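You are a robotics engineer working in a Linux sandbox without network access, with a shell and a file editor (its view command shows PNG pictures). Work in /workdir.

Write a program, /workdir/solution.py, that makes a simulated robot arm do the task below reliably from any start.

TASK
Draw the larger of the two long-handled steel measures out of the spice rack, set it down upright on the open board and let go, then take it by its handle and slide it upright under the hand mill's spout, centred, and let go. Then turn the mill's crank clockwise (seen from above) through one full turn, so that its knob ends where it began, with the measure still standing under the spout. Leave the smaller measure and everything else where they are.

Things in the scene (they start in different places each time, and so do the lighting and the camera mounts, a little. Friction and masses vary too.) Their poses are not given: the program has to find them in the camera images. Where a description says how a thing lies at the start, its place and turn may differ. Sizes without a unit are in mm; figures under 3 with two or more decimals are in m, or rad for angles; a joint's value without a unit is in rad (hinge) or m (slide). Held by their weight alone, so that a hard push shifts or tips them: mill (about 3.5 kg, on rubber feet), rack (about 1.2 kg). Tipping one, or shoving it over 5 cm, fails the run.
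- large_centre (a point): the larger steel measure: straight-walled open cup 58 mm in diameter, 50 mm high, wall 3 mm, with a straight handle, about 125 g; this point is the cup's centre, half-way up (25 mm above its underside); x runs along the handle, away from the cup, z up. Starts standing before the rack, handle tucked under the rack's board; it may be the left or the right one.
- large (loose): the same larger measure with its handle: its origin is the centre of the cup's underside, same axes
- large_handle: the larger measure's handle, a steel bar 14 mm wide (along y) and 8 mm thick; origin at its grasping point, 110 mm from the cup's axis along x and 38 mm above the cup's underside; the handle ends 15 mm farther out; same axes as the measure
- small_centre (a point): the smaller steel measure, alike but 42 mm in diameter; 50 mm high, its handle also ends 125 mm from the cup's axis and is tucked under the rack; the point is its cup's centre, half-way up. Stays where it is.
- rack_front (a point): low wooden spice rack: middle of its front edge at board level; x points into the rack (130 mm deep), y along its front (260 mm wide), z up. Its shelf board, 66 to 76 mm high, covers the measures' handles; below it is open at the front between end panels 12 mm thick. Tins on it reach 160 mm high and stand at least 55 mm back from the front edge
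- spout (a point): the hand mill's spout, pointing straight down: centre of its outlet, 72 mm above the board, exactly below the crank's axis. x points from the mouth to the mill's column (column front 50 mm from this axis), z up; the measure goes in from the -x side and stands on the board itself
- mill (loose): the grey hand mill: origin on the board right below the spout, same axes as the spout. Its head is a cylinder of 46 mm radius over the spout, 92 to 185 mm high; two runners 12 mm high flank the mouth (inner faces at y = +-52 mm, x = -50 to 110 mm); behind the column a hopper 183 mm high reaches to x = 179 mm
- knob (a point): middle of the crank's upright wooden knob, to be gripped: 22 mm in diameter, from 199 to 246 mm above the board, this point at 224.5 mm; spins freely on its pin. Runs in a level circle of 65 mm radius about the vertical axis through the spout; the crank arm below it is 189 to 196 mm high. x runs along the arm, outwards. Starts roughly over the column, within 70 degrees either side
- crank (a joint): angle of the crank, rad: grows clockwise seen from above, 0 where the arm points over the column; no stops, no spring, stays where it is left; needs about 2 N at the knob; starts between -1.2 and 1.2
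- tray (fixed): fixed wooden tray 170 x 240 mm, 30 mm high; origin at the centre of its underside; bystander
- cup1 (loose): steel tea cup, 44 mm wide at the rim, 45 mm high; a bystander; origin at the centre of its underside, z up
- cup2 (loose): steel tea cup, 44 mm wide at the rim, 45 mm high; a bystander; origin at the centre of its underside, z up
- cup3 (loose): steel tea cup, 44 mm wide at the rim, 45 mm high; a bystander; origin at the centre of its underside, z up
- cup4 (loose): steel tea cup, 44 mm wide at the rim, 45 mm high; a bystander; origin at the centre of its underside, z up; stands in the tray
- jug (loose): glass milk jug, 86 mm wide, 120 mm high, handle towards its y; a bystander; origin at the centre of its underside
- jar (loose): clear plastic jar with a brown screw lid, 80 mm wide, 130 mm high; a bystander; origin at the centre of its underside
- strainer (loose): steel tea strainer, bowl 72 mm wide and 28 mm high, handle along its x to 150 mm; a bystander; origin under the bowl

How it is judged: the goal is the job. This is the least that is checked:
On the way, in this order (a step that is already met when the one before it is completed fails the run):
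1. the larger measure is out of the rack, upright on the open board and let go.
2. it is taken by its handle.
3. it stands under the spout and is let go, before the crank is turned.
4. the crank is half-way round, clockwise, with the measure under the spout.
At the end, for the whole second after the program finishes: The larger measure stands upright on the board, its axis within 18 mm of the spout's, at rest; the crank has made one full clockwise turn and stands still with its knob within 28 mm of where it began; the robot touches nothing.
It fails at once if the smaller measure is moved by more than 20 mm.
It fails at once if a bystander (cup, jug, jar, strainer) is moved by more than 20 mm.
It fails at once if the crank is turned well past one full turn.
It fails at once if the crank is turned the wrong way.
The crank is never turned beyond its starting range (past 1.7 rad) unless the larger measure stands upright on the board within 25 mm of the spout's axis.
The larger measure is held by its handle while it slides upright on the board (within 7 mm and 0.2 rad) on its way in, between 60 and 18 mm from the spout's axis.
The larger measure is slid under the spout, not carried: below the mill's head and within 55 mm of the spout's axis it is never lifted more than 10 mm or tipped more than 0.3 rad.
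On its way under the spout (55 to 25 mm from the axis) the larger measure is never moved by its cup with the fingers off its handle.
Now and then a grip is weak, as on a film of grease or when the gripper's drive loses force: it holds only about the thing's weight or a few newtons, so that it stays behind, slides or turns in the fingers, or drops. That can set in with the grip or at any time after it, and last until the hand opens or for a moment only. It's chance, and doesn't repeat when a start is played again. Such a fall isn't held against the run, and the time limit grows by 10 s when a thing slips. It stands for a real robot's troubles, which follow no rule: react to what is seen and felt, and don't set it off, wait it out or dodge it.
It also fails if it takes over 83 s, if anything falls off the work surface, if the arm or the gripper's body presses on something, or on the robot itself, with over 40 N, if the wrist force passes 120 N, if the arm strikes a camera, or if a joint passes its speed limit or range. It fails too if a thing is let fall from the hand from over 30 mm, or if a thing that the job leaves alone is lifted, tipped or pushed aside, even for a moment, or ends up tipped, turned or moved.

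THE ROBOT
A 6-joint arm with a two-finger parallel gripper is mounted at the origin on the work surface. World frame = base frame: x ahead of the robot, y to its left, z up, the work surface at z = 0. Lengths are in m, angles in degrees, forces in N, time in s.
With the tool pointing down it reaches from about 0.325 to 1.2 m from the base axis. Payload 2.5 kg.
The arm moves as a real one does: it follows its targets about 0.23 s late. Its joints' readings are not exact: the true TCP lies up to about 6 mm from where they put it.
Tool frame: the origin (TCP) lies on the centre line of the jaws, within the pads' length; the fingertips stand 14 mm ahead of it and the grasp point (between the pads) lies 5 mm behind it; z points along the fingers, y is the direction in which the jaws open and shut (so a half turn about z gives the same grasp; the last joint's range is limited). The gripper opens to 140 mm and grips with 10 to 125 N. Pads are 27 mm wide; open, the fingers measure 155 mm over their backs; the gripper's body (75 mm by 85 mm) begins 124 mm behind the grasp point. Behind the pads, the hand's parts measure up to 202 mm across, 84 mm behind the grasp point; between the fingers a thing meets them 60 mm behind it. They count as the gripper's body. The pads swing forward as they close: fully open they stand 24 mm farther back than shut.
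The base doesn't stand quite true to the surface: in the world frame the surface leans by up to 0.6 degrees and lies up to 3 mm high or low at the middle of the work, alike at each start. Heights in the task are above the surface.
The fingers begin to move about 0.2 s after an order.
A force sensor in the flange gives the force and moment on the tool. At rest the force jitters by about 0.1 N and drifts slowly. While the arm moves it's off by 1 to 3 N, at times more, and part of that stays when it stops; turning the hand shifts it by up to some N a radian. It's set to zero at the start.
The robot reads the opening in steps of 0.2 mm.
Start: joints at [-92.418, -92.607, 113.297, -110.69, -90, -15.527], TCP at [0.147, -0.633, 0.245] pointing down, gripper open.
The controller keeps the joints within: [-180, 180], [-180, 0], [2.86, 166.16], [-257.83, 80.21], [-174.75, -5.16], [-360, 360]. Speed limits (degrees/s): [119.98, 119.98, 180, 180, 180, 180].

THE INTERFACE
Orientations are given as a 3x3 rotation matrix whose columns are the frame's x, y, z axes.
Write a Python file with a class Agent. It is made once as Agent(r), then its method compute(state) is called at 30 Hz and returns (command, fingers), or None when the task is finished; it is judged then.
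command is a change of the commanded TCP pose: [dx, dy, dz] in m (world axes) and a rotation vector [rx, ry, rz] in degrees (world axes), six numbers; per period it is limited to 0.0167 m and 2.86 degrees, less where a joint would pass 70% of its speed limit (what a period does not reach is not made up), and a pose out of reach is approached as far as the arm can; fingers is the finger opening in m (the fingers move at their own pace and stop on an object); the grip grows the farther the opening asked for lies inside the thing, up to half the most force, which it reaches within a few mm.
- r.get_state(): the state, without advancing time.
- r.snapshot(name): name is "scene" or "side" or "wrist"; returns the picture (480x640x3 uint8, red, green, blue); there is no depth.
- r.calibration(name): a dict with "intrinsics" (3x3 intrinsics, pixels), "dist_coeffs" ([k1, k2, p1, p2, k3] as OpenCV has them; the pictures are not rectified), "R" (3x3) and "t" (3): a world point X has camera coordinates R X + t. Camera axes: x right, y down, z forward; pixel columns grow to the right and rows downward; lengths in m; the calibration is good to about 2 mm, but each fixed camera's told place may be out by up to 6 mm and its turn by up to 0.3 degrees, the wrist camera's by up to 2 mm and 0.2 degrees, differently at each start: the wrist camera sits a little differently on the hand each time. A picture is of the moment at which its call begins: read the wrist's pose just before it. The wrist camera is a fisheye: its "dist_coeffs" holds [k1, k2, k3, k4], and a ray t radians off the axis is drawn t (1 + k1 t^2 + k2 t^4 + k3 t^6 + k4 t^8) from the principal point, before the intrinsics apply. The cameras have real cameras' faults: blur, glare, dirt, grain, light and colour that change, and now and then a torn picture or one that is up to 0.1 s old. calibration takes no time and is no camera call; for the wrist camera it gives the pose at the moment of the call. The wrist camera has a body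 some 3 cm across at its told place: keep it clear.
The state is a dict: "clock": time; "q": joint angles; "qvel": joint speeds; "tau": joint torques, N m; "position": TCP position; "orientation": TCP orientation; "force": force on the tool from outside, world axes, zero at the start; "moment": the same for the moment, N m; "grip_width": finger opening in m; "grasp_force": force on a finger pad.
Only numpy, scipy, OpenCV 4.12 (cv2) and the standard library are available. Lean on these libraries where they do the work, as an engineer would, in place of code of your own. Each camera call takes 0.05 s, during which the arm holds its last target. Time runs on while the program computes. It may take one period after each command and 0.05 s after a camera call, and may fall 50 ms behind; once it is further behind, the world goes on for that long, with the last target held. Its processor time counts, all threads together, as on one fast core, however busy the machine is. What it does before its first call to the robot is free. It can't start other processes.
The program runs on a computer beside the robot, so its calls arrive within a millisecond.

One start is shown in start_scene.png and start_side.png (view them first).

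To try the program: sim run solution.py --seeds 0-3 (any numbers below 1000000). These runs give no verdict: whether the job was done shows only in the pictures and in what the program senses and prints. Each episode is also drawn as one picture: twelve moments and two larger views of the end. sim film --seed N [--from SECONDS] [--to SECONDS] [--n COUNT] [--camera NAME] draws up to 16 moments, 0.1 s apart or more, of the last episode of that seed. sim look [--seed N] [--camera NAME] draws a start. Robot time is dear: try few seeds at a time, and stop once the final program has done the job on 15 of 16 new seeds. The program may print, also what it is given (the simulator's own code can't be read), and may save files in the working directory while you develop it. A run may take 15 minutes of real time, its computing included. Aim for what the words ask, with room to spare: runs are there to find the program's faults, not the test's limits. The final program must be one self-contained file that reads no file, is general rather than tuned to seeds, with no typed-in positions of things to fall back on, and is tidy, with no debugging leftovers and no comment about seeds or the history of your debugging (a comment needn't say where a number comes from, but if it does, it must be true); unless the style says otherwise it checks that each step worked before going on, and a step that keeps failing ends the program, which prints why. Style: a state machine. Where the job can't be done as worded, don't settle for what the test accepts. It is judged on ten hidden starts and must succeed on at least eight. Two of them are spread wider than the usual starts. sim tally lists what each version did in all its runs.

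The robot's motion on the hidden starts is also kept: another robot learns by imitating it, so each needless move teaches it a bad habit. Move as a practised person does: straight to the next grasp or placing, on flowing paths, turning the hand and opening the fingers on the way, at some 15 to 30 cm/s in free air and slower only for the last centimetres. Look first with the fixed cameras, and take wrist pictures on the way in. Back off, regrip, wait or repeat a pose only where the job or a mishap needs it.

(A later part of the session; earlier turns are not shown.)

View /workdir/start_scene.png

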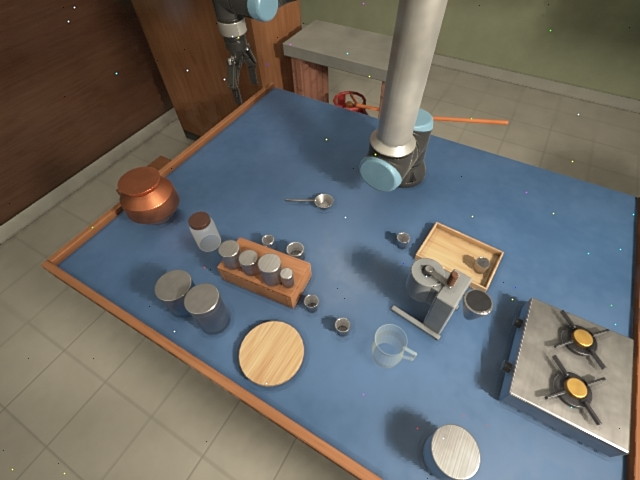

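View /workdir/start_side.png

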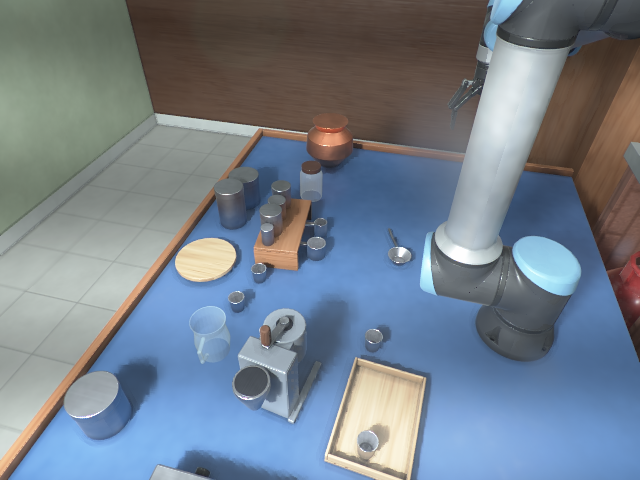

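```bash
cd /workdir; python3 - <<'E'
s=open('solution.py').read()
def rep(a,b,n=1):
    global s
    assert s.count(a)>=1,a
    assert n!=1 or s.count(a)==1,a
    s=s.replace(a,b)
def between(a,b,new):
    global s
    i=s.index(a); j=s.index(b,i) if b else len(s); s=s[:i]+new+s[j:]
between('KNOB = np.vstack','RACK = np.vstack','''CRANK = np.vstack([circle(0.0105, 0.2455, 14, CRANK_RADIUS), bar(0.015, 0.055, 0.0085, 0.196, 8)]
                  + [line((CRANK_RADIUS, 0, 0.203), (CRANK_RADIUS, 0, 0.24), 9, side)
                     for side in (-KNOB_WIDTH / 2, KNOB_WIDTH / 2)])
HELD_KNOB = np.vstack([circle(0.0105, 0.2455, 14, start=np.pi - 1, span=2),      # far side of its top,
                       circle(0.0105, 0.2, 10, start=-1, span=2)])               # near side of its foot
''')
rep("across(HANDLE_END, 0.006, 0.042, 6)","across(HANDLE_END, 0.006, 0.042, 12)")
rep("if seen.sum() < 8:","if seen.mean() < 0.25:")
between('def sweep(','def find_rings','''def sweep(views, outline, pose, turn, reach=0.0, solids=None, step=0.003):
    """Coarse search up to a turn either way and over a square of positions: best pose and its support."""
    moves = lattice([step, step, 0, 0], round(reach / step)) + lattice([0, 0, 0, 0.04], 2)[:, None]
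    moves = moves.reshape(-1, 4)
    starts = pose + lattice([0, 0, 0, 0.2], round(turn / 0.2))
    support = np.array([np.mean([view.scores(outline, start, moves, solids) for view in views], axis=0)
                        for start in starts])
    start, move = np.unravel_index(support.argmax(), support.shape)
    return starts[start] + moves[move], float(support.max())


''')
rep("start, np.arange(-0.36, 0.37, 0.04), 0.036","start, 0.4, 0.036")
between('def find_bystanders','# ---------------------------------------------------------------- planning','''def find_strainer(views, known):
    """The strainer's solids, if it is seen, given the solids of other things."""
    fits = []
    for bowl, rim in find_rings(views, 0.035, 0.028, 3, known):
        if rim > 0.5:
            pose, handle = sweep(views, STRAINER_HANDLE, bowl, np.pi, 0.003, known)
            fits.append((placed(STRAINER_SOLIDS, pose), 3 * rim + handle))
    return max(fits, key=lambda found: found[1])[0] if fits else np.empty((0, 8))


def find_bystanders(views, known):
    """Solids of the strainer, tea cups, jar and jug, given the solids of the other things."""
    solids = find_strainer(views, known)
    for rim, z, count, radius in ((0.0205, 0.045, 4, 0.023), (0.035, 0.13, 2, 0.041), (0.041, 0.12, 1, 0.055)):
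        for pose, support in find_rings(views, rim, z, count, np.vstack([known, solids])):
            if support > 0.35:
                solids = np.vstack([solids, placed([drum(radius, 0, z)], pose)])
    return solids


''')
between('def choose_cup_grasp','def plan_carry','''def choose_cup_grasp(measure, solids):
    """Jaws square to the handle, or turned as little as keeps the open hand clear.

    A positive turn is preferred: it leaves the last joint more room.
    """
    turns = np.radians(np.arange(-45, 46, 5))
    poses = compose(measure, [cup_grasp(turn) for turn in turns])
    room = clearance(hand_parts(CUP_OPENING), poses, solids).min(1)
    return cup_grasp(turns[np.argmax(np.minimum(room, 0.016) - 0.003 * np.abs(turns) - 0.002 * (turns < 0))])


def slide_path(measure, mill, samples=200):
    """The measure's way to the spout, passing between the runners along the mill's axis."""
    at = relative(mill, measure)
    return compose(mill, spline([at, at * [0.55, 0.15, 1, 1], at * [0, 0, 1, 1]], samples))


def slide_gaps(measure, mill, solids):
    """Clearances while the hand goes from cup to handle and slides the measure in."""
    slide = slide_path(measure, mill, 6)
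    return np.r_[clearance(hand_parts(CUP_OPENING), compose(measure, cup_grasp(0) + [0.05, 0, 0, 0]), solids).ravel(),
                 clearance(hand_parts(HANDLE_OPENING), compose(slide, HANDLE_HOLD), solids).ravel(),
                 clearance(MEASURE_PARTS, slide, solids).ravel()]


def ready_to_slide(measure, mill, solids):
    """Whether the measure stands on the open board before the mill, with a clear way in."""
    x, y, _, yaw = relative(mill, measure)
    return (-0.22 < x < -0.1 and abs(y) < 0.06 and abs(yaw) > np.pi - 0.8
            and slide_gaps(measure, mill, solids).min() > 0.004)


''')
rep('''    """The measure's path out of the rack to a free place before the mill, handle away from it.

    The place also''','''    """The measure's path out of the rack to a free place before the mill, and its least clearance.

    The place also''')
rep("holding, taking = hand_parts(2 * CUP_RADIUS), hand_parts(HANDLE_OPENING)","holding, opened = hand_parts(2 * CUP_RADIUS), hand_parts(CUP_OPENING)")
between("        slide = slide_path(end, mill, 6)\n        return np.r_[clearance(MEASURE_PARTS, path","    def optimise",'''        return np.r_[clearance(MEASURE_PARTS, path[2:], everything).ravel(),
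                     clearance(holding, compose(path[2:], grasp), everything).ravel(),
                     clearance(opened, compose(end, grasp), everything).ravel(), slide_gaps(end, mill, solids)]

''')
rep('''    return spline(points), room
''','''    path = spline(points)
    along = arc_length(path)
    path[:, 2] -= CARRY_LIFT * np.exp(-along / 0.012) + (CARRY_LIFT - HOVER) * np.exp((along - along[-1]) / 0.02)
    return path, room
''')
rep("SET_DOWN_DISTANCE =","HOVER = 0.003               # height from which it is lowered by feel\nSET_DOWN_DISTANCE =")
between("# ---------------------------------------------------------------- the robot",None,'''# ---------------------------------------------------------------- the robot

class Arm:
    """Moves and senses. The moving methods are generators that yield one command per period."""

    def __init__(self, robot):
        self.robot = robot
        state = robot.get_state()
        axes = state["orientation"]
        self.commanded = np.r_[state["position"], np.arctan2(axes[1, 0], axes[0, 0])]
        self.opening = state["grip_width"]
        self.floor = -np.inf        # the hand is not sent lower than this
        self.forces = collections.deque([state["force"]], maxlen=4)
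        self.pad_forces = collections.deque([0.0], maxlen=2)

    def read(self, key):
        return self.robot.get_state()[key]

    def pose(self, state=None):
        """The hand's measured pose; its yaw counts whole turns as the commanded one does."""
        state = state or self.robot.get_state()
        yaw = np.arctan2(state["orientation"][1, 0], state["orientation"][0, 0])
        return np.r_[state["position"], self.commanded[3] + wrap(yaw - self.commanded[3])]

    def force(self):
        return np.mean(self.forces, axis=0)

    def holds(self, width):
        return abs(self.read("grip_width") - width) < 0.004 and max(self.pad_forces) > 0.1

    def wrist_view(self):
        state, calibration = self.robot.get_state(), self.robot.calibration("wrist")
        return View(self.robot.snapshot("wrist"), calibration, state)

    def fixed_views(self):
        return [View(np.mean([self.robot.snapshot(name) for _ in range(2)], axis=0), self.robot.calibration(name))
                for name in ("scene", "side")]

    def step(self, target):
        change = np.r_[target[:2], max(target[2], self.floor), target[3]] - self.commanded
        change /= max(1, np.linalg.norm(change[:3]) / MAX_STEP, abs(change[3]) / MAX_TURN)
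        self.commanded = self.commanded + change
        yield np.r_[change[:3], 0, 0, np.degrees(change[3])], self.opening
        self.forces.append(self.read("force"))
        self.pad_forces.append(self.read("grasp_force"))

    def hold(self, seconds, target=None):
        target = self.commanded if target is None else target
        until = self.read("clock") + seconds
        while self.read("clock") < until:
            yield from self.step(target)

    def follow(self, path, speed, end_speed=0.06, look=None, feel=None, offset=None, interval=0.2):
        """Move along the path, leading it by the arm's lag.

        look() is called at intervals and feel() every period; either may raise a Mishap, and the
        arm then stops. offset() gives a correction to the path, which is blended in.
        """
        times, poses, velocities = timetable(path, speed, end_speed)
        rest, shift = self.force(), np.zeros(4)
        now = last_look = self.read("clock")
        elapsed, k = 0.0, 0
        try:
            while elapsed < times[-1]:
                if look and now - last_look > interval:
                    last_look = now
                    look()
                passed, now = self.read("clock") - now, self.read("clock")
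                elapsed += np.clip(passed, PERIOD, 0.1)
                k = min(np.searchsorted(times, elapsed), len(times) - 1)
                if offset:
                    shift += 0.3 * (offset() - shift)
                yield from self.step(poses[k] + ARM_LAG * velocities[k] + shift)
                if np.linalg.norm(self.force() - rest) > BUMP_FORCE:
                    raise Bump("the hand met something")
                if feel:
                    feel()
        except Mishap as mishap:
            yield from self.hold(0.3, self.pose() if isinstance(mishap, Bump) else poses[k] + shift)
            raise

    def move(self, *points, speed=0.2, **options):
        yield from self.follow(spline([self.commanded, *points]), speed, **options)

    def lift(self, height):
        try:
            yield from self.move(raised(self.commanded, height), end_speed=0.2)
        except Bump as bump:
            raise Failure(f"rising, {bump}")

    def lower_to_contact(self, lowest):
        """Creep down until what the hand holds meets the board."""
        rest = self.force()[2]
        while self.commanded[2] > lowest:
            yield from self.step(raised(self.commanded, -CREEP_SPEED * PERIOD))
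            if self.forces[-1][2] - rest > 2.5:
                touching = np.r_[self.commanded[:2], self.pose()[2], self.commanded[3]]
                yield from self.step(raised(touching, 0.003))     # cancels the descent still under way
                yield from self.step(touching)
                return

    def grip(self, width, squeeze):
        """Close the fingers; True if they stop on a thing of that width."""
        self.opening = width - squeeze
        until = self.read("clock") + 1.0
        before = np.inf
        while self.read("clock") < until:
            yield from self.step(self.commanded)
            if abs(self.read("grip_width") - before) < 0.0003 and self.holds(width):
                return True
            before = self.read("grip_width")
        return False

    def release(self, opening):
        self.opening = opening
        until = self.read("clock") + 2.0
        while self.read("grip_width") < opening - 0.006:
            if self.read("clock") > until:
                raise Failure("the fingers do not open")
            yield from self.step(self.commanded)


class SlipWatch:
    """Watches a gripped thing, by feel and in wrist pictures, and raises a Mishap if it slips."""

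    def __init__(self, arm, width, outline, pose, max_shift, max_turn=0.0, solids=None):
        self.arm, self.width, self.outline, self.solids = arm, width, outline, solids
        self.max_shift, self.max_turn = max_shift, max_turn
        self.start = self.in_hand = relative(arm.pose(), pose)
        self.strikes = 0

    def feel(self):
        if not self.arm.holds(self.width):
            raise Mishap("it slipped from the fingers")

    def look(self):
        view = self.arm.wrist_view()
        hand = self.arm.pose(view.state)
        reach = (1.5 * self.max_shift, 1.5 * self.max_shift, 0, 1.5 * self.max_turn)
        pose, support = fit([view], self.outline, compose(hand, self.in_hand), reach, self.solids)
        if support < SEEN:
            return
        self.in_hand = relative(hand, pose)
        moved = self.in_hand - self.start
        slipped = np.hypot(*moved[:2]) > self.max_shift or abs(wrap(moved[3])) > self.max_turn + 1e-3
        self.strikes = self.strikes + 1 if slipped else 0
        if self.strikes == 2:       # one picture alone may be torn
            raise Mishap("it shifted in the fingers")


class Agent:
    def __init__(self, robot):
        self.arm = Arm(robot)
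        self.mill = self.rack = self.measure = None
        self.solids = None          # all that must not be touched, but for the mill
        self.grasp = None           # the hand's pose on the cup, in the measure's frame
        self.crank = None           # world yaw of the crank's arm, counting whole turns
        self.crank_goal = None
        self.sideways_error = 0.0   # of the wrist camera, along the jaws
        self.set_down = False
        self.setbacks = collections.Counter()
        self.machine = self.run()

    def compute(self, state):
        return next(self.machine, None)

    def run(self):
        state = self.survey
        try:
            while state:
                state = yield from state()
            print("done: the measure is under the spout and the crank has made its turn")
        except Failure as failure:
            print(f"giving up in {state.__name__}: {failure}")

    def setback(self, step, reason):
        """Count a failed attempt at a step; too many end the program."""
        self.setbacks[step] += 1
        print(f"{self.arm.read('clock'):.1f} s, {step}: {reason}")
        if self.setbacks[step] >= MAX_TRIES:
            raise Failure(f"{step} failed {MAX_TRIES} times; the last time, {reason}")

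    # ------------------------------------------------------------ looking and aiming

    def all_solids(self):
        return np.vstack([self.solids, placed(MILL_SOLIDS, self.mill)])

    def occluders(self):
        return np.vstack([placed(RACK_SOLIDS, self.rack), placed(MILL_SOLIDS, self.mill)])

    def known_solids(self):
        return np.vstack([self.all_solids(), placed([drum(CUP_RADIUS, 0, CUP_HEIGHT)], self.measure)])

    def see_measure(self, view, reach=0.0):
        """The measure's pose near where it is thought to be, or None; a reach widens the search."""
        start = self.measure
        if reach:
            start, _ = sweep([view], MEASURE, start, 0.6, reach, self.occluders())
        pose, support = fit([view], MEASURE, start, (0.012, 0.012, 0, 0.2), self.occluders(), n=6)
        return pose if support > SEEN else None

    def see_mill(self, view):
        """The mill's pose in this picture, or None."""
        pose, support = fit([view], MILL, self.mill, (0.01, 0.01, 0.008, 0.04), placed(MILL_SOLIDS, self.mill), n=3)
        return pose if support > SEEN else None

    def see_crank(self, view, mill, turn):
        """The crank's yaw in this picture, or None."""
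        start, _ = sweep([view], CRANK, np.r_[mill[:3], self.crank], turn)
        pose, support = fit([view], CRANK, start, (0, 0, 0, 0.04))
        return pose[3] if support > SEEN else None

    def update_measure(self, reach=0.0):
        """Look at the measure with the arm at rest; True if it is seen."""
        for _ in range(3):
            pose = self.see_measure(self.arm.wrist_view(), reach)
            if pose is not None:
                self.measure = pose
                return True
        return False

    def update_mill(self):
        """Look at the mill with the arm at rest. If it is not seen, the last estimate stands."""
        poses = [pose for pose in (self.see_mill(self.arm.wrist_view()) for _ in range(2)) if pose is not None]
        if poses:
            self.mill = np.mean(poses, axis=0)
            self.measure[2] = self.mill[2]

    def update_crank(self):
        """Look for the crank, with the arm at rest, until two pictures agree; True if they do."""
        angles = []
        for _ in range(4):
            view = self.arm.wrist_view()
            mill = self.see_mill(view)
            angle = None if mill is None else self.see_crank(view, mill, 0.8)
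            if angle is not None:
                if angles and abs(angle - angles[-1]) < 0.04:
                    self.mill, self.crank = mill, (angle + angles[-1]) / 2
                    return True
                angles.append(angle)
        return False

    def hand_at(self, grasp):
        """The hand's pose for a grasp on the measure, by the shorter turn."""
        pose = compose(self.measure, grasp)
        pose[3] = self.arm.commanded[3] + wrap(pose[3] - self.arm.commanded[3])
        return pose

    def knob_grasp(self):
        knob = self.mill[:2] + CRANK_RADIUS * heading(self.crank)
        pose = np.r_[knob, self.mill[2] + KNOB_GRASP_HEIGHT, self.arm.commanded[3]]
        return compose(pose, [0, -self.sideways_error, 0, 0])

    # ------------------------------------------------------------ states

    def survey(self):
        """Find everything with the fixed cameras."""
        views = self.arm.fixed_views()
        (self.mill, mill_support), (found, rack_support) = find_mill(views), find_rack(views)
        if min(mill_support, rack_support) < 0.35:
            self.setback("the survey", "the mill or the rack with its measures is not seen")
            yield from self.arm.hold(0.2)
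            return self.survey
        self.rack, self.measure, small = found
        self.crank = sweep(views, CRANK, self.mill, 1.2, 0.003)[0][3]
        self.solids = np.vstack([placed(RACK_SOLIDS, self.rack), placed(SMALL_SOLIDS, small)])
        self.solids = np.vstack([self.solids, find_bystanders(views, self.known_solids())])
        return self.reach_cup

    def reach_cup(self):
        """Bring the open fingers down round the cup, correcting the aim with wrist pictures."""
        arm, expected, sightings = self.arm, self.measure, []
        first_visit = self.grasp is None
        self.grasp = choose_cup_grasp(expected, self.all_solids())
        goal, start = self.hand_at(self.grasp), arm.commanded
        if first_visit and goal[3] > start[3] + np.pi / 2:
            goal[3] -= 2 * np.pi
        arm.opening = CUP_OPENING

        def look():
            hand = arm.pose()
            if np.linalg.norm(hand[:2] - goal[:2]) > 0.05 or hand[2] < goal[2] + 0.035:
                return
            pose = self.see_measure(arm.wrist_view())
            if pose is not None:
                sightings.append(pose)
                self.measure = np.median(sightings[-3:], axis=0)
            elif not sightings and hand[2] < goal[2] + 0.09:
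                raise Mishap("the cup is not where it was seen")

        try:
            if start[2] < LOW:
                yield from arm.move(goal, speed=0.1)
            else:
                over = np.r_[goal[:2], min(start[2], 0.21), goal[3]]
                halfway = np.r_[(start[:3] + over[:3]) / 2, start[3] + 0.7 * (goal[3] - start[3])]
                yield from arm.move(halfway, over, (over + goal) / 2, goal, speed=0.27, look=look, interval=0.1,
                                    offset=lambda: self.measure - expected)
        except Mishap as mishap:
            self.setback("drawing out", mishap)
            return self.search_measure
        if first_visit:     # the fixed cameras' error is much the same for all things
            error = (self.measure - expected) * [1, 1, 0, 0]
            self.solids[:, :2] += error[:2]
            self.rack, self.mill = self.rack + error, self.mill + error
        return self.draw_out

    def draw_out(self):
        """Grip the cup, draw the measure out, swing it before the mill and set it down."""
        arm = self.arm
        arm.opening = 2 * CUP_RADIUS - SQUEEZE
        yield from arm.step(arm.commanded)
        if not self.setbacks["drawing out"]:    # the strainer lies in the way out: take a closer look
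            others = np.vstack([self.occluders(), placed([drum(0.07, 0, 0.01)], self.measure)])
            self.solids = np.vstack([self.solids, find_strainer([arm.wrist_view()], others)])
        standing = arm.commanded
        path, room = plan_carry(standing - self.grasp, self.grasp, self.rack, self.mill, self.solids)
        if room < 0.002:
            raise Failure("there is no clear way from the rack to the mill")
        if not (yield from arm.grip(2 * CUP_RADIUS, SQUEEZE)):
            self.setback("drawing out", "the fingers did not close on the cup")
            return self.regain_measure
        self.update_measure()
        watch = SlipWatch(arm, 2 * CUP_RADIUS, MEASURE, self.measure, 0.008, 0.13, self.occluders())
        rest = arm.force()[2]

        def feel():
            watch.feel()
            if arm.force()[2] - rest > 5:       # it has sunk in the fingers and stands on the board
                arm.floor = max(arm.floor, arm.pose()[2] + 0.0005)

        route, mishap = path - path[0] + standing, None
        try:
            yield from arm.follow(route, 0.22, look=watch.look, feel=feel)
        except Mishap as caught:
            mishap = caught
        arm.floor = -np.inf
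        if arm.holds(2 * CUP_RADIUS):
            yield from arm.lower_to_contact(standing[2] - 0.008)
        self.measure = compose(arm.pose(), watch.in_hand) * [1, 1, 0, 1]
        if mishap:
            self.setback("drawing out", mishap)
            return self.regain_measure
        return self.let_go_of_cup

    def let_go_of_cup(self):
        """Open the fingers, take a close look at the mill, and check how the measure stands."""
        arm = self.arm
        arm.opening = CUP_OPENING
        yield from arm.hold(0.2)
        self.update_mill()
        yield from arm.release(CUP_OPENING)
        if not self.update_measure() or abs(self.hand_at(self.grasp)[3] - arm.commanded[3]) > 0.25:
            self.setback("drawing out", "the measure does not stand as it was put down")
            return self.regain_measure
        if not ready_to_slide(self.measure, self.mill, self.solids):
            self.setback("drawing out", "the measure has no clear way to the spout")
            return self.reach_cup
        self.set_down = True
        return self.reach_handle

    def regain_measure(self):
        """After a mishap: let go, and take the measure again at once if it is still between the fingers."""
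        arm = self.arm
        yield from arm.release(HANDLE_OPENING if self.set_down else CUP_OPENING)
        yield from arm.hold(0.1)
        if self.update_measure(0.03):
            away = relative(arm.commanded, self.hand_at(HANDLE_HOLD if self.set_down else self.grasp))
            if abs(away[0]) < 0.04 and abs(away[1]) < 0.012:
                return self.reach_handle if self.set_down else self.reach_cup
        return self.search_measure

    def search_measure(self):
        """Rise clear and look for the measure all round."""
        arm = self.arm
        if arm.commanded[2] < 0.17:
            yield from arm.lift(0.18 - arm.commanded[2])
        yield from arm.hold(0.15)
        view, fits = arm.wrist_view(), []
        rims = [rim for views in ([view], arm.fixed_views()) for rim, _ in find_rings(views, 0.0275, CUP_HEIGHT, 3)]
        for rim in [*rims, self.measure]:
            if np.linalg.norm(rim[:2] - self.measure[:2]) < 0.2:
                start, _ = sweep([view], MEASURE, np.r_[rim[:2], self.measure[2:]], np.pi, 0.009, self.occluders())
                fits.append(fit([view], MEASURE, start, (0.004, 0.004, 0, 0.04), self.occluders()))
        pose, support = max(fits, key=lambda found: found[1])
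        if support < SEEN:
            self.setback("finding the measure", "it is not seen standing upright")
            return self.search_measure
        self.measure = pose
        return self.reach_handle if self.set_down else self.reach_cup

    def reach_handle(self):
        """Run the open fingers along the measure to its handle, or come down on it from above."""
        arm = self.arm
        goal, start = self.hand_at(HANDLE_HOLD), arm.commanded

        def narrow():
            if np.linalg.norm(arm.pose()[:2] - self.measure[:2]) > CUP_RADIUS:
                arm.opening = HANDLE_OPENING

        via = []
        if start[2] > LOW:
            via = [np.r_[goal[:2], start[2], goal[3]], raised(goal, 0.07)]
        elif abs(goal[3] - start[3]) > 0.15:    # square the jaws before leaving the cup
            via = [np.r_[start[:3], goal[3]]] * 2
        try:
            yield from arm.move(*via, goal, feel=narrow, end_speed=0.1)
        except Mishap as mishap:
            self.setback("sliding in", mishap)
            return self.search_measure
        return self.slide_in

    def slide_in(self):
        """Grip the handle and slide the measure along the board to the spout."""
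        arm = self.arm
        if not ((yield from arm.grip(HANDLE_WIDTH, SQUEEZE)) and self.update_measure()):
            self.setback("sliding in", "the fingers did not close on the handle")
            return self.regain_measure
        self.sideways_error = float(np.clip(relative(arm.commanded, self.hand_at(HANDLE_HOLD))[1], -0.003, 0.003))
        watch = SlipWatch(arm, HANDLE_WIDTH, MEASURE, self.measure, 0.006, 0.06, self.occluders())

        def look():     # until the mill's head hides the cup
            if np.linalg.norm(arm.pose()[:2] - self.mill[:2]) > HANDLE_GRASP + 0.035:
                watch.look()

        path, mishap = slide_path(self.measure, self.mill), None
        try:
            yield from arm.follow(path - path[0] + arm.commanded, 0.14, look=look, feel=watch.feel, interval=0.13)
        except Mishap as caught:
            mishap = caught
        self.measure = compose(arm.commanded, watch.in_hand)
        if mishap:
            self.setback("sliding in", mishap)
            return self.regain_measure
        return self.let_go_of_handle

    def let_go_of_handle(self):
        """Open the fingers and check, by its handle, that the measure stands centred under the spout."""
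        arm = self.arm
        arm.opening = KNOB_OPENING
        yield from arm.hold(0.12)
        self.update_mill()
        yield from arm.release(KNOB_OPENING)
        if not self.update_measure():
            self.setback("sliding in", "the measure is not seen under the spout")
            return self.regain_measure
        miss = np.linalg.norm(self.measure[:2] - self.mill[:2])
        if miss > 0.009:
            self.setback("sliding in", f"the measure stands {1000 * miss:.0f} mm from the spout's axis")
            return self.reach_handle
        return self.reach_knob

    def reach_knob(self):
        """Rise past the mill's head and come down on the knob, correcting the aim with wrist pictures."""
        arm, mills, angles = self.arm, [], []
        goal, start = self.knob_grasp(), arm.commanded
        top = raised(goal, 0.06)
        side = np.r_[start[:2], top[2], start[3]]

        def look():
            if arm.pose()[2] < 0.07:
                return
            view = arm.wrist_view()
            mill = self.see_mill(view)
            angle = None if mill is None else self.see_crank(view, mill, 0.2 if angles else 1.0)
            if angle is not None:
                mills.append(mill)
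                angles.append(angle)
                self.mill, self.crank = np.median(mills[-5:], axis=0), np.median(angles)

        try:
            if start[2] < LOW:
                yield from arm.move((start + side) / 2, raised(side, -0.02), raised((side + top) / 2, 0.01), top, goal,
                                    speed=0.27, look=look, offset=lambda: self.knob_grasp() - goal)
                if len(angles) < 3:
                    return self.let_go_of_knob
            elif abs(relative(start, goal)[1]) < 0.012:
                yield from arm.move(goal, speed=0.1)
            else:
                yield from arm.move(side, side, top, top, goal)
        except Mishap as mishap:
            self.setback("cranking", mishap)
            yield from arm.lift(0.05)
            return self.let_go_of_knob
        return self.turn_crank

    def turn_crank(self):
        """Grip the knob and lead it round clockwise, giving way to radial and vertical force."""
        arm = self.arm
        if self.crank_goal is None:
            self.crank_goal = self.crank - 2 * np.pi
        rest = arm.force()
        if not (yield from arm.grip(KNOB_WIDTH, KNOB_SQUEEZE)):
            self.setback("cranking", "the fingers did not close on the knob")
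            return self.let_go_of_knob
        knob, _ = fit([arm.wrist_view()], HELD_KNOB, raised(arm.pose(), -KNOB_GRASP_HEIGHT), (0.004, 0.004, 0, 0))
        watch = SlipWatch(arm, KNOB_WIDTH, HELD_KNOB, knob, 0.005)
        centre = arm.commanded[:2] - CRANK_RADIUS * heading(self.crank)
        route = np.tile(arm.commanded, (400, 1))
        route[:, :2] = centre + CRANK_RADIUS * heading(np.linspace(self.crank, self.crank_goal, len(route))).T
        give = np.zeros(4)

        def feel():
            dx, dy = arm.pose()[:2] - centre - give[:2]
            self.crank += wrap(np.arctan2(dy, dx) - self.crank)
            push, outward = arm.forces[-1] - rest, heading(self.crank)
            strain = np.array([push[:2] @ outward, push[2]])
            radial, vertical = strain - np.clip(strain, -1, 1)
            give[:3] += CRANK_GIVE * PERIOD * np.r_[radial * outward, vertical]
            watch.feel()
            if np.linalg.norm((arm.force() - rest)[:2]) > CRANK_FORCE:
                raise Bump("the crank binds")

        try:
            yield from arm.follow(route, 0.11, look=watch.look, feel=feel, offset=lambda: give)
        except Mishap as mishap:
            self.setback("cranking", mishap)
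        return self.let_go_of_knob

    def let_go_of_knob(self):
        """With the fingers open, see where the crank stands."""
        arm = self.arm
        yield from arm.release(KNOB_OPENING)
        if not self.update_crank():
            self.setback("finding the crank", "it is not seen")
            if arm.commanded[2] < KNOB_GRASP_HEIGHT + 0.04:
                yield from arm.lift(0.06)
            return self.let_go_of_knob
        if self.crank_goal is None:
            return self.reach_knob
        left = self.crank - self.crank_goal
        if left < -0.3:
            raise Failure(f"the crank went {np.degrees(-left):.0f} degrees past the full turn")
        if left > 0.1:
            self.setback("finishing the turn", f"{np.degrees(left):.0f} degrees are left")
            return self.reach_knob
        return self.withdraw

    def withdraw(self):
        yield from self.arm.lift(0.05)
''')
rep('''    """A move must be broken off: the thing slipped, or the hand met something."""
''','''    """A move must be broken off."""


class Bump(Mishap):
    """The hand presses on something."""
''')
rep("ARM_DELAY, ARM_LAG = 0.10, 0.135              # the arm follows as a delay and a first-order lag (s)","ARM_LAG = 0.135                               # time constant with which the arm follows (s)")
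rep("BUMP_FORCE = 18.0\n","CREEP_SPEED = 0.010\nLOW = 0.1                                     # below this the fingers are among the things\nBUMP_FORCE, CRANK_FORCE = 18.0, 10.0          # most that is borne (N)\n")
rep("CRANK_GIVE = 0.0003 ","CRANK_GIVE = 0.0004 ")
open('solution.py','w').write(s)
E
sed -i "s/'KNOB_TOP'/'HELD_KNOB'/" dev/mk.py; python3 dev/mk.py; python3 dev/run.py dev/dbg.py 5-6 r2;python3 dev/run.py dev/dbg.py 11 r2; python3 dev/an.py data/r2_6.pkl v | grep -v CRANK
```

View /workdir/pics/t.png

View /workdir/pics/t2.png

```text
seed 5: stopped at 21.97 s: the program stopped with an error, or used up its computing time (21.97 s, 0.96 s of it while the program computed)
  peaks (forces smoothed over 0.04 s; joint_speed as a share of its limit): {'wrist_N': 14.82, 'joint_speed': 0.38}
  printed:
    Traceback (most recent call last):
      File "/workdir/dev/dbg.py", line 1067, in compute
        f='/workdir/data/tmp_%d_%d.pkl'%(time.time()*1000,os.getpid()); pickle.dump(_LOG,open(f,'wb')); print('SAVED',f)
                                                                        ~~~~~~~~~~~^^^^^^^^^^^^^^^^^^^
    OSError: [Errno 27] File too large
    done: the measure is under the spout and the crank has made its turn
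    reach_cup@0.0 draw_out@5.1 let_go_of_cup@9.2 reach_handle@9.4 slide_in@10.7 let_go_of_handle@12.9 reach_knob@13.2 turn_crank@15.8 let_go_of_knob@20.5 withdraw@20.9 None@21.8
    miss mm [ 0.7 -2.1] turn deg 359.1 side -1.0
seed 6: stopped at 23.82 s: the program stopped with an error, or used up its computing time (23.82 s, 1.04 s of it while the program computed)
  peaks (forces smoothed over 0.04 s; joint_speed as a share of its limit): {'wrist_N': 15.74, 'joint_speed': 0.4}
  printed:
    Traceback (most recent call last):
      File "/workdir/dev/dbg.py", line 1067, in compute
        f='/workdir/data/tmp_%d_%d.pkl'%(time.time()*1000,os.getpid()); pickle.dump(_LOG,open(f,'wb')); print('SAVED',f)
                                                                        ~~~~~~~~~~~^^^^^^^^^^^^^^^^^^^
    OSError: [Errno 27] File too large
    17.1 s, cranking: the crank binds
    17.5 s, finishing the turn: 332 degrees are left
    done: the measure is under the spout and the crank has made its turn
    reach_cup@0.0 draw_out@4.9 let_go_of_cup@9.1 reach_handle@9.3 slide_in@10.6 let_go_of_handle@12.7 reach_knob@13.1 turn_crank@15.7 let_go_of_knob@17.1 reach_knob@17.4 turn_crank@17.9 let_go_of_knob@22.4 withdraw@22.7 None@23.7
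    miss mm [-0.6 -4.3] turn deg 361.9 side -2.0
seed 5 drawn, picture: /workdir/pics/film_34_5.png
seed 6 drawn, picture: /workdir/pics/film_34_6.png
2 run
seed 11: stopped at 24.47 s: the program stopped with an error, or used up its computing time (24.47 s, 0.98 s of it while the program computed)
  peaks (forces smoothed over 0.04 s; joint_speed as a share of its limit): {'wrist_N': 14.73, 'joint_speed': 0.32}
  printed:
    Traceback (most recent call last):
      File "/workdir/dev/dbg.py", line 1067, in compute
        f='/workdir/data/tmp_%d_%d.pkl'%(time.time()*1000,os.getpid()); pickle.dump(_LOG,open(f,'wb')); print('SAVED',f)
                                                                        ~~~~~~~~~~~^^^^^^^^^^^^^^^^^^^
    OSError: [Errno 27] File too large
    18.2 s, cranking: the crank binds
    18.7 s, finishing the turn: 281 degrees are left
    done: the measure is under the spout and the crank has made its turn
    reach_cup@0.0 draw_out@4.4 let_go_of_cup@9.3 reach_handle@9.5 slide_in@11.3 let_go_of_handle@13.4 reach_knob@13.8 turn_crank@16.4 let_go_of_knob@18.2 reach_knob@18.6 turn_crank@19.1 let_go_of_knob@23.0 withdraw@23.4 None@24.3
    miss mm [-0.8 -1.7] turn deg 357.2 side -1.2
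seed 11 drawn, picture: /workdir/pics/film_35_11.png
1 run
Traceback (most recent call last):
  File "/workdir/dev/an.py", line 4, in <module>
    d=pickle.load(open(sys.argv[1],'rb')); T=d['ticks']
                  ~~~~^^^^^^^^^^^^^^^^^^
FileNotFoundError: [Errno 2] No such file or directory: 'data/r2_6.pkl'
```

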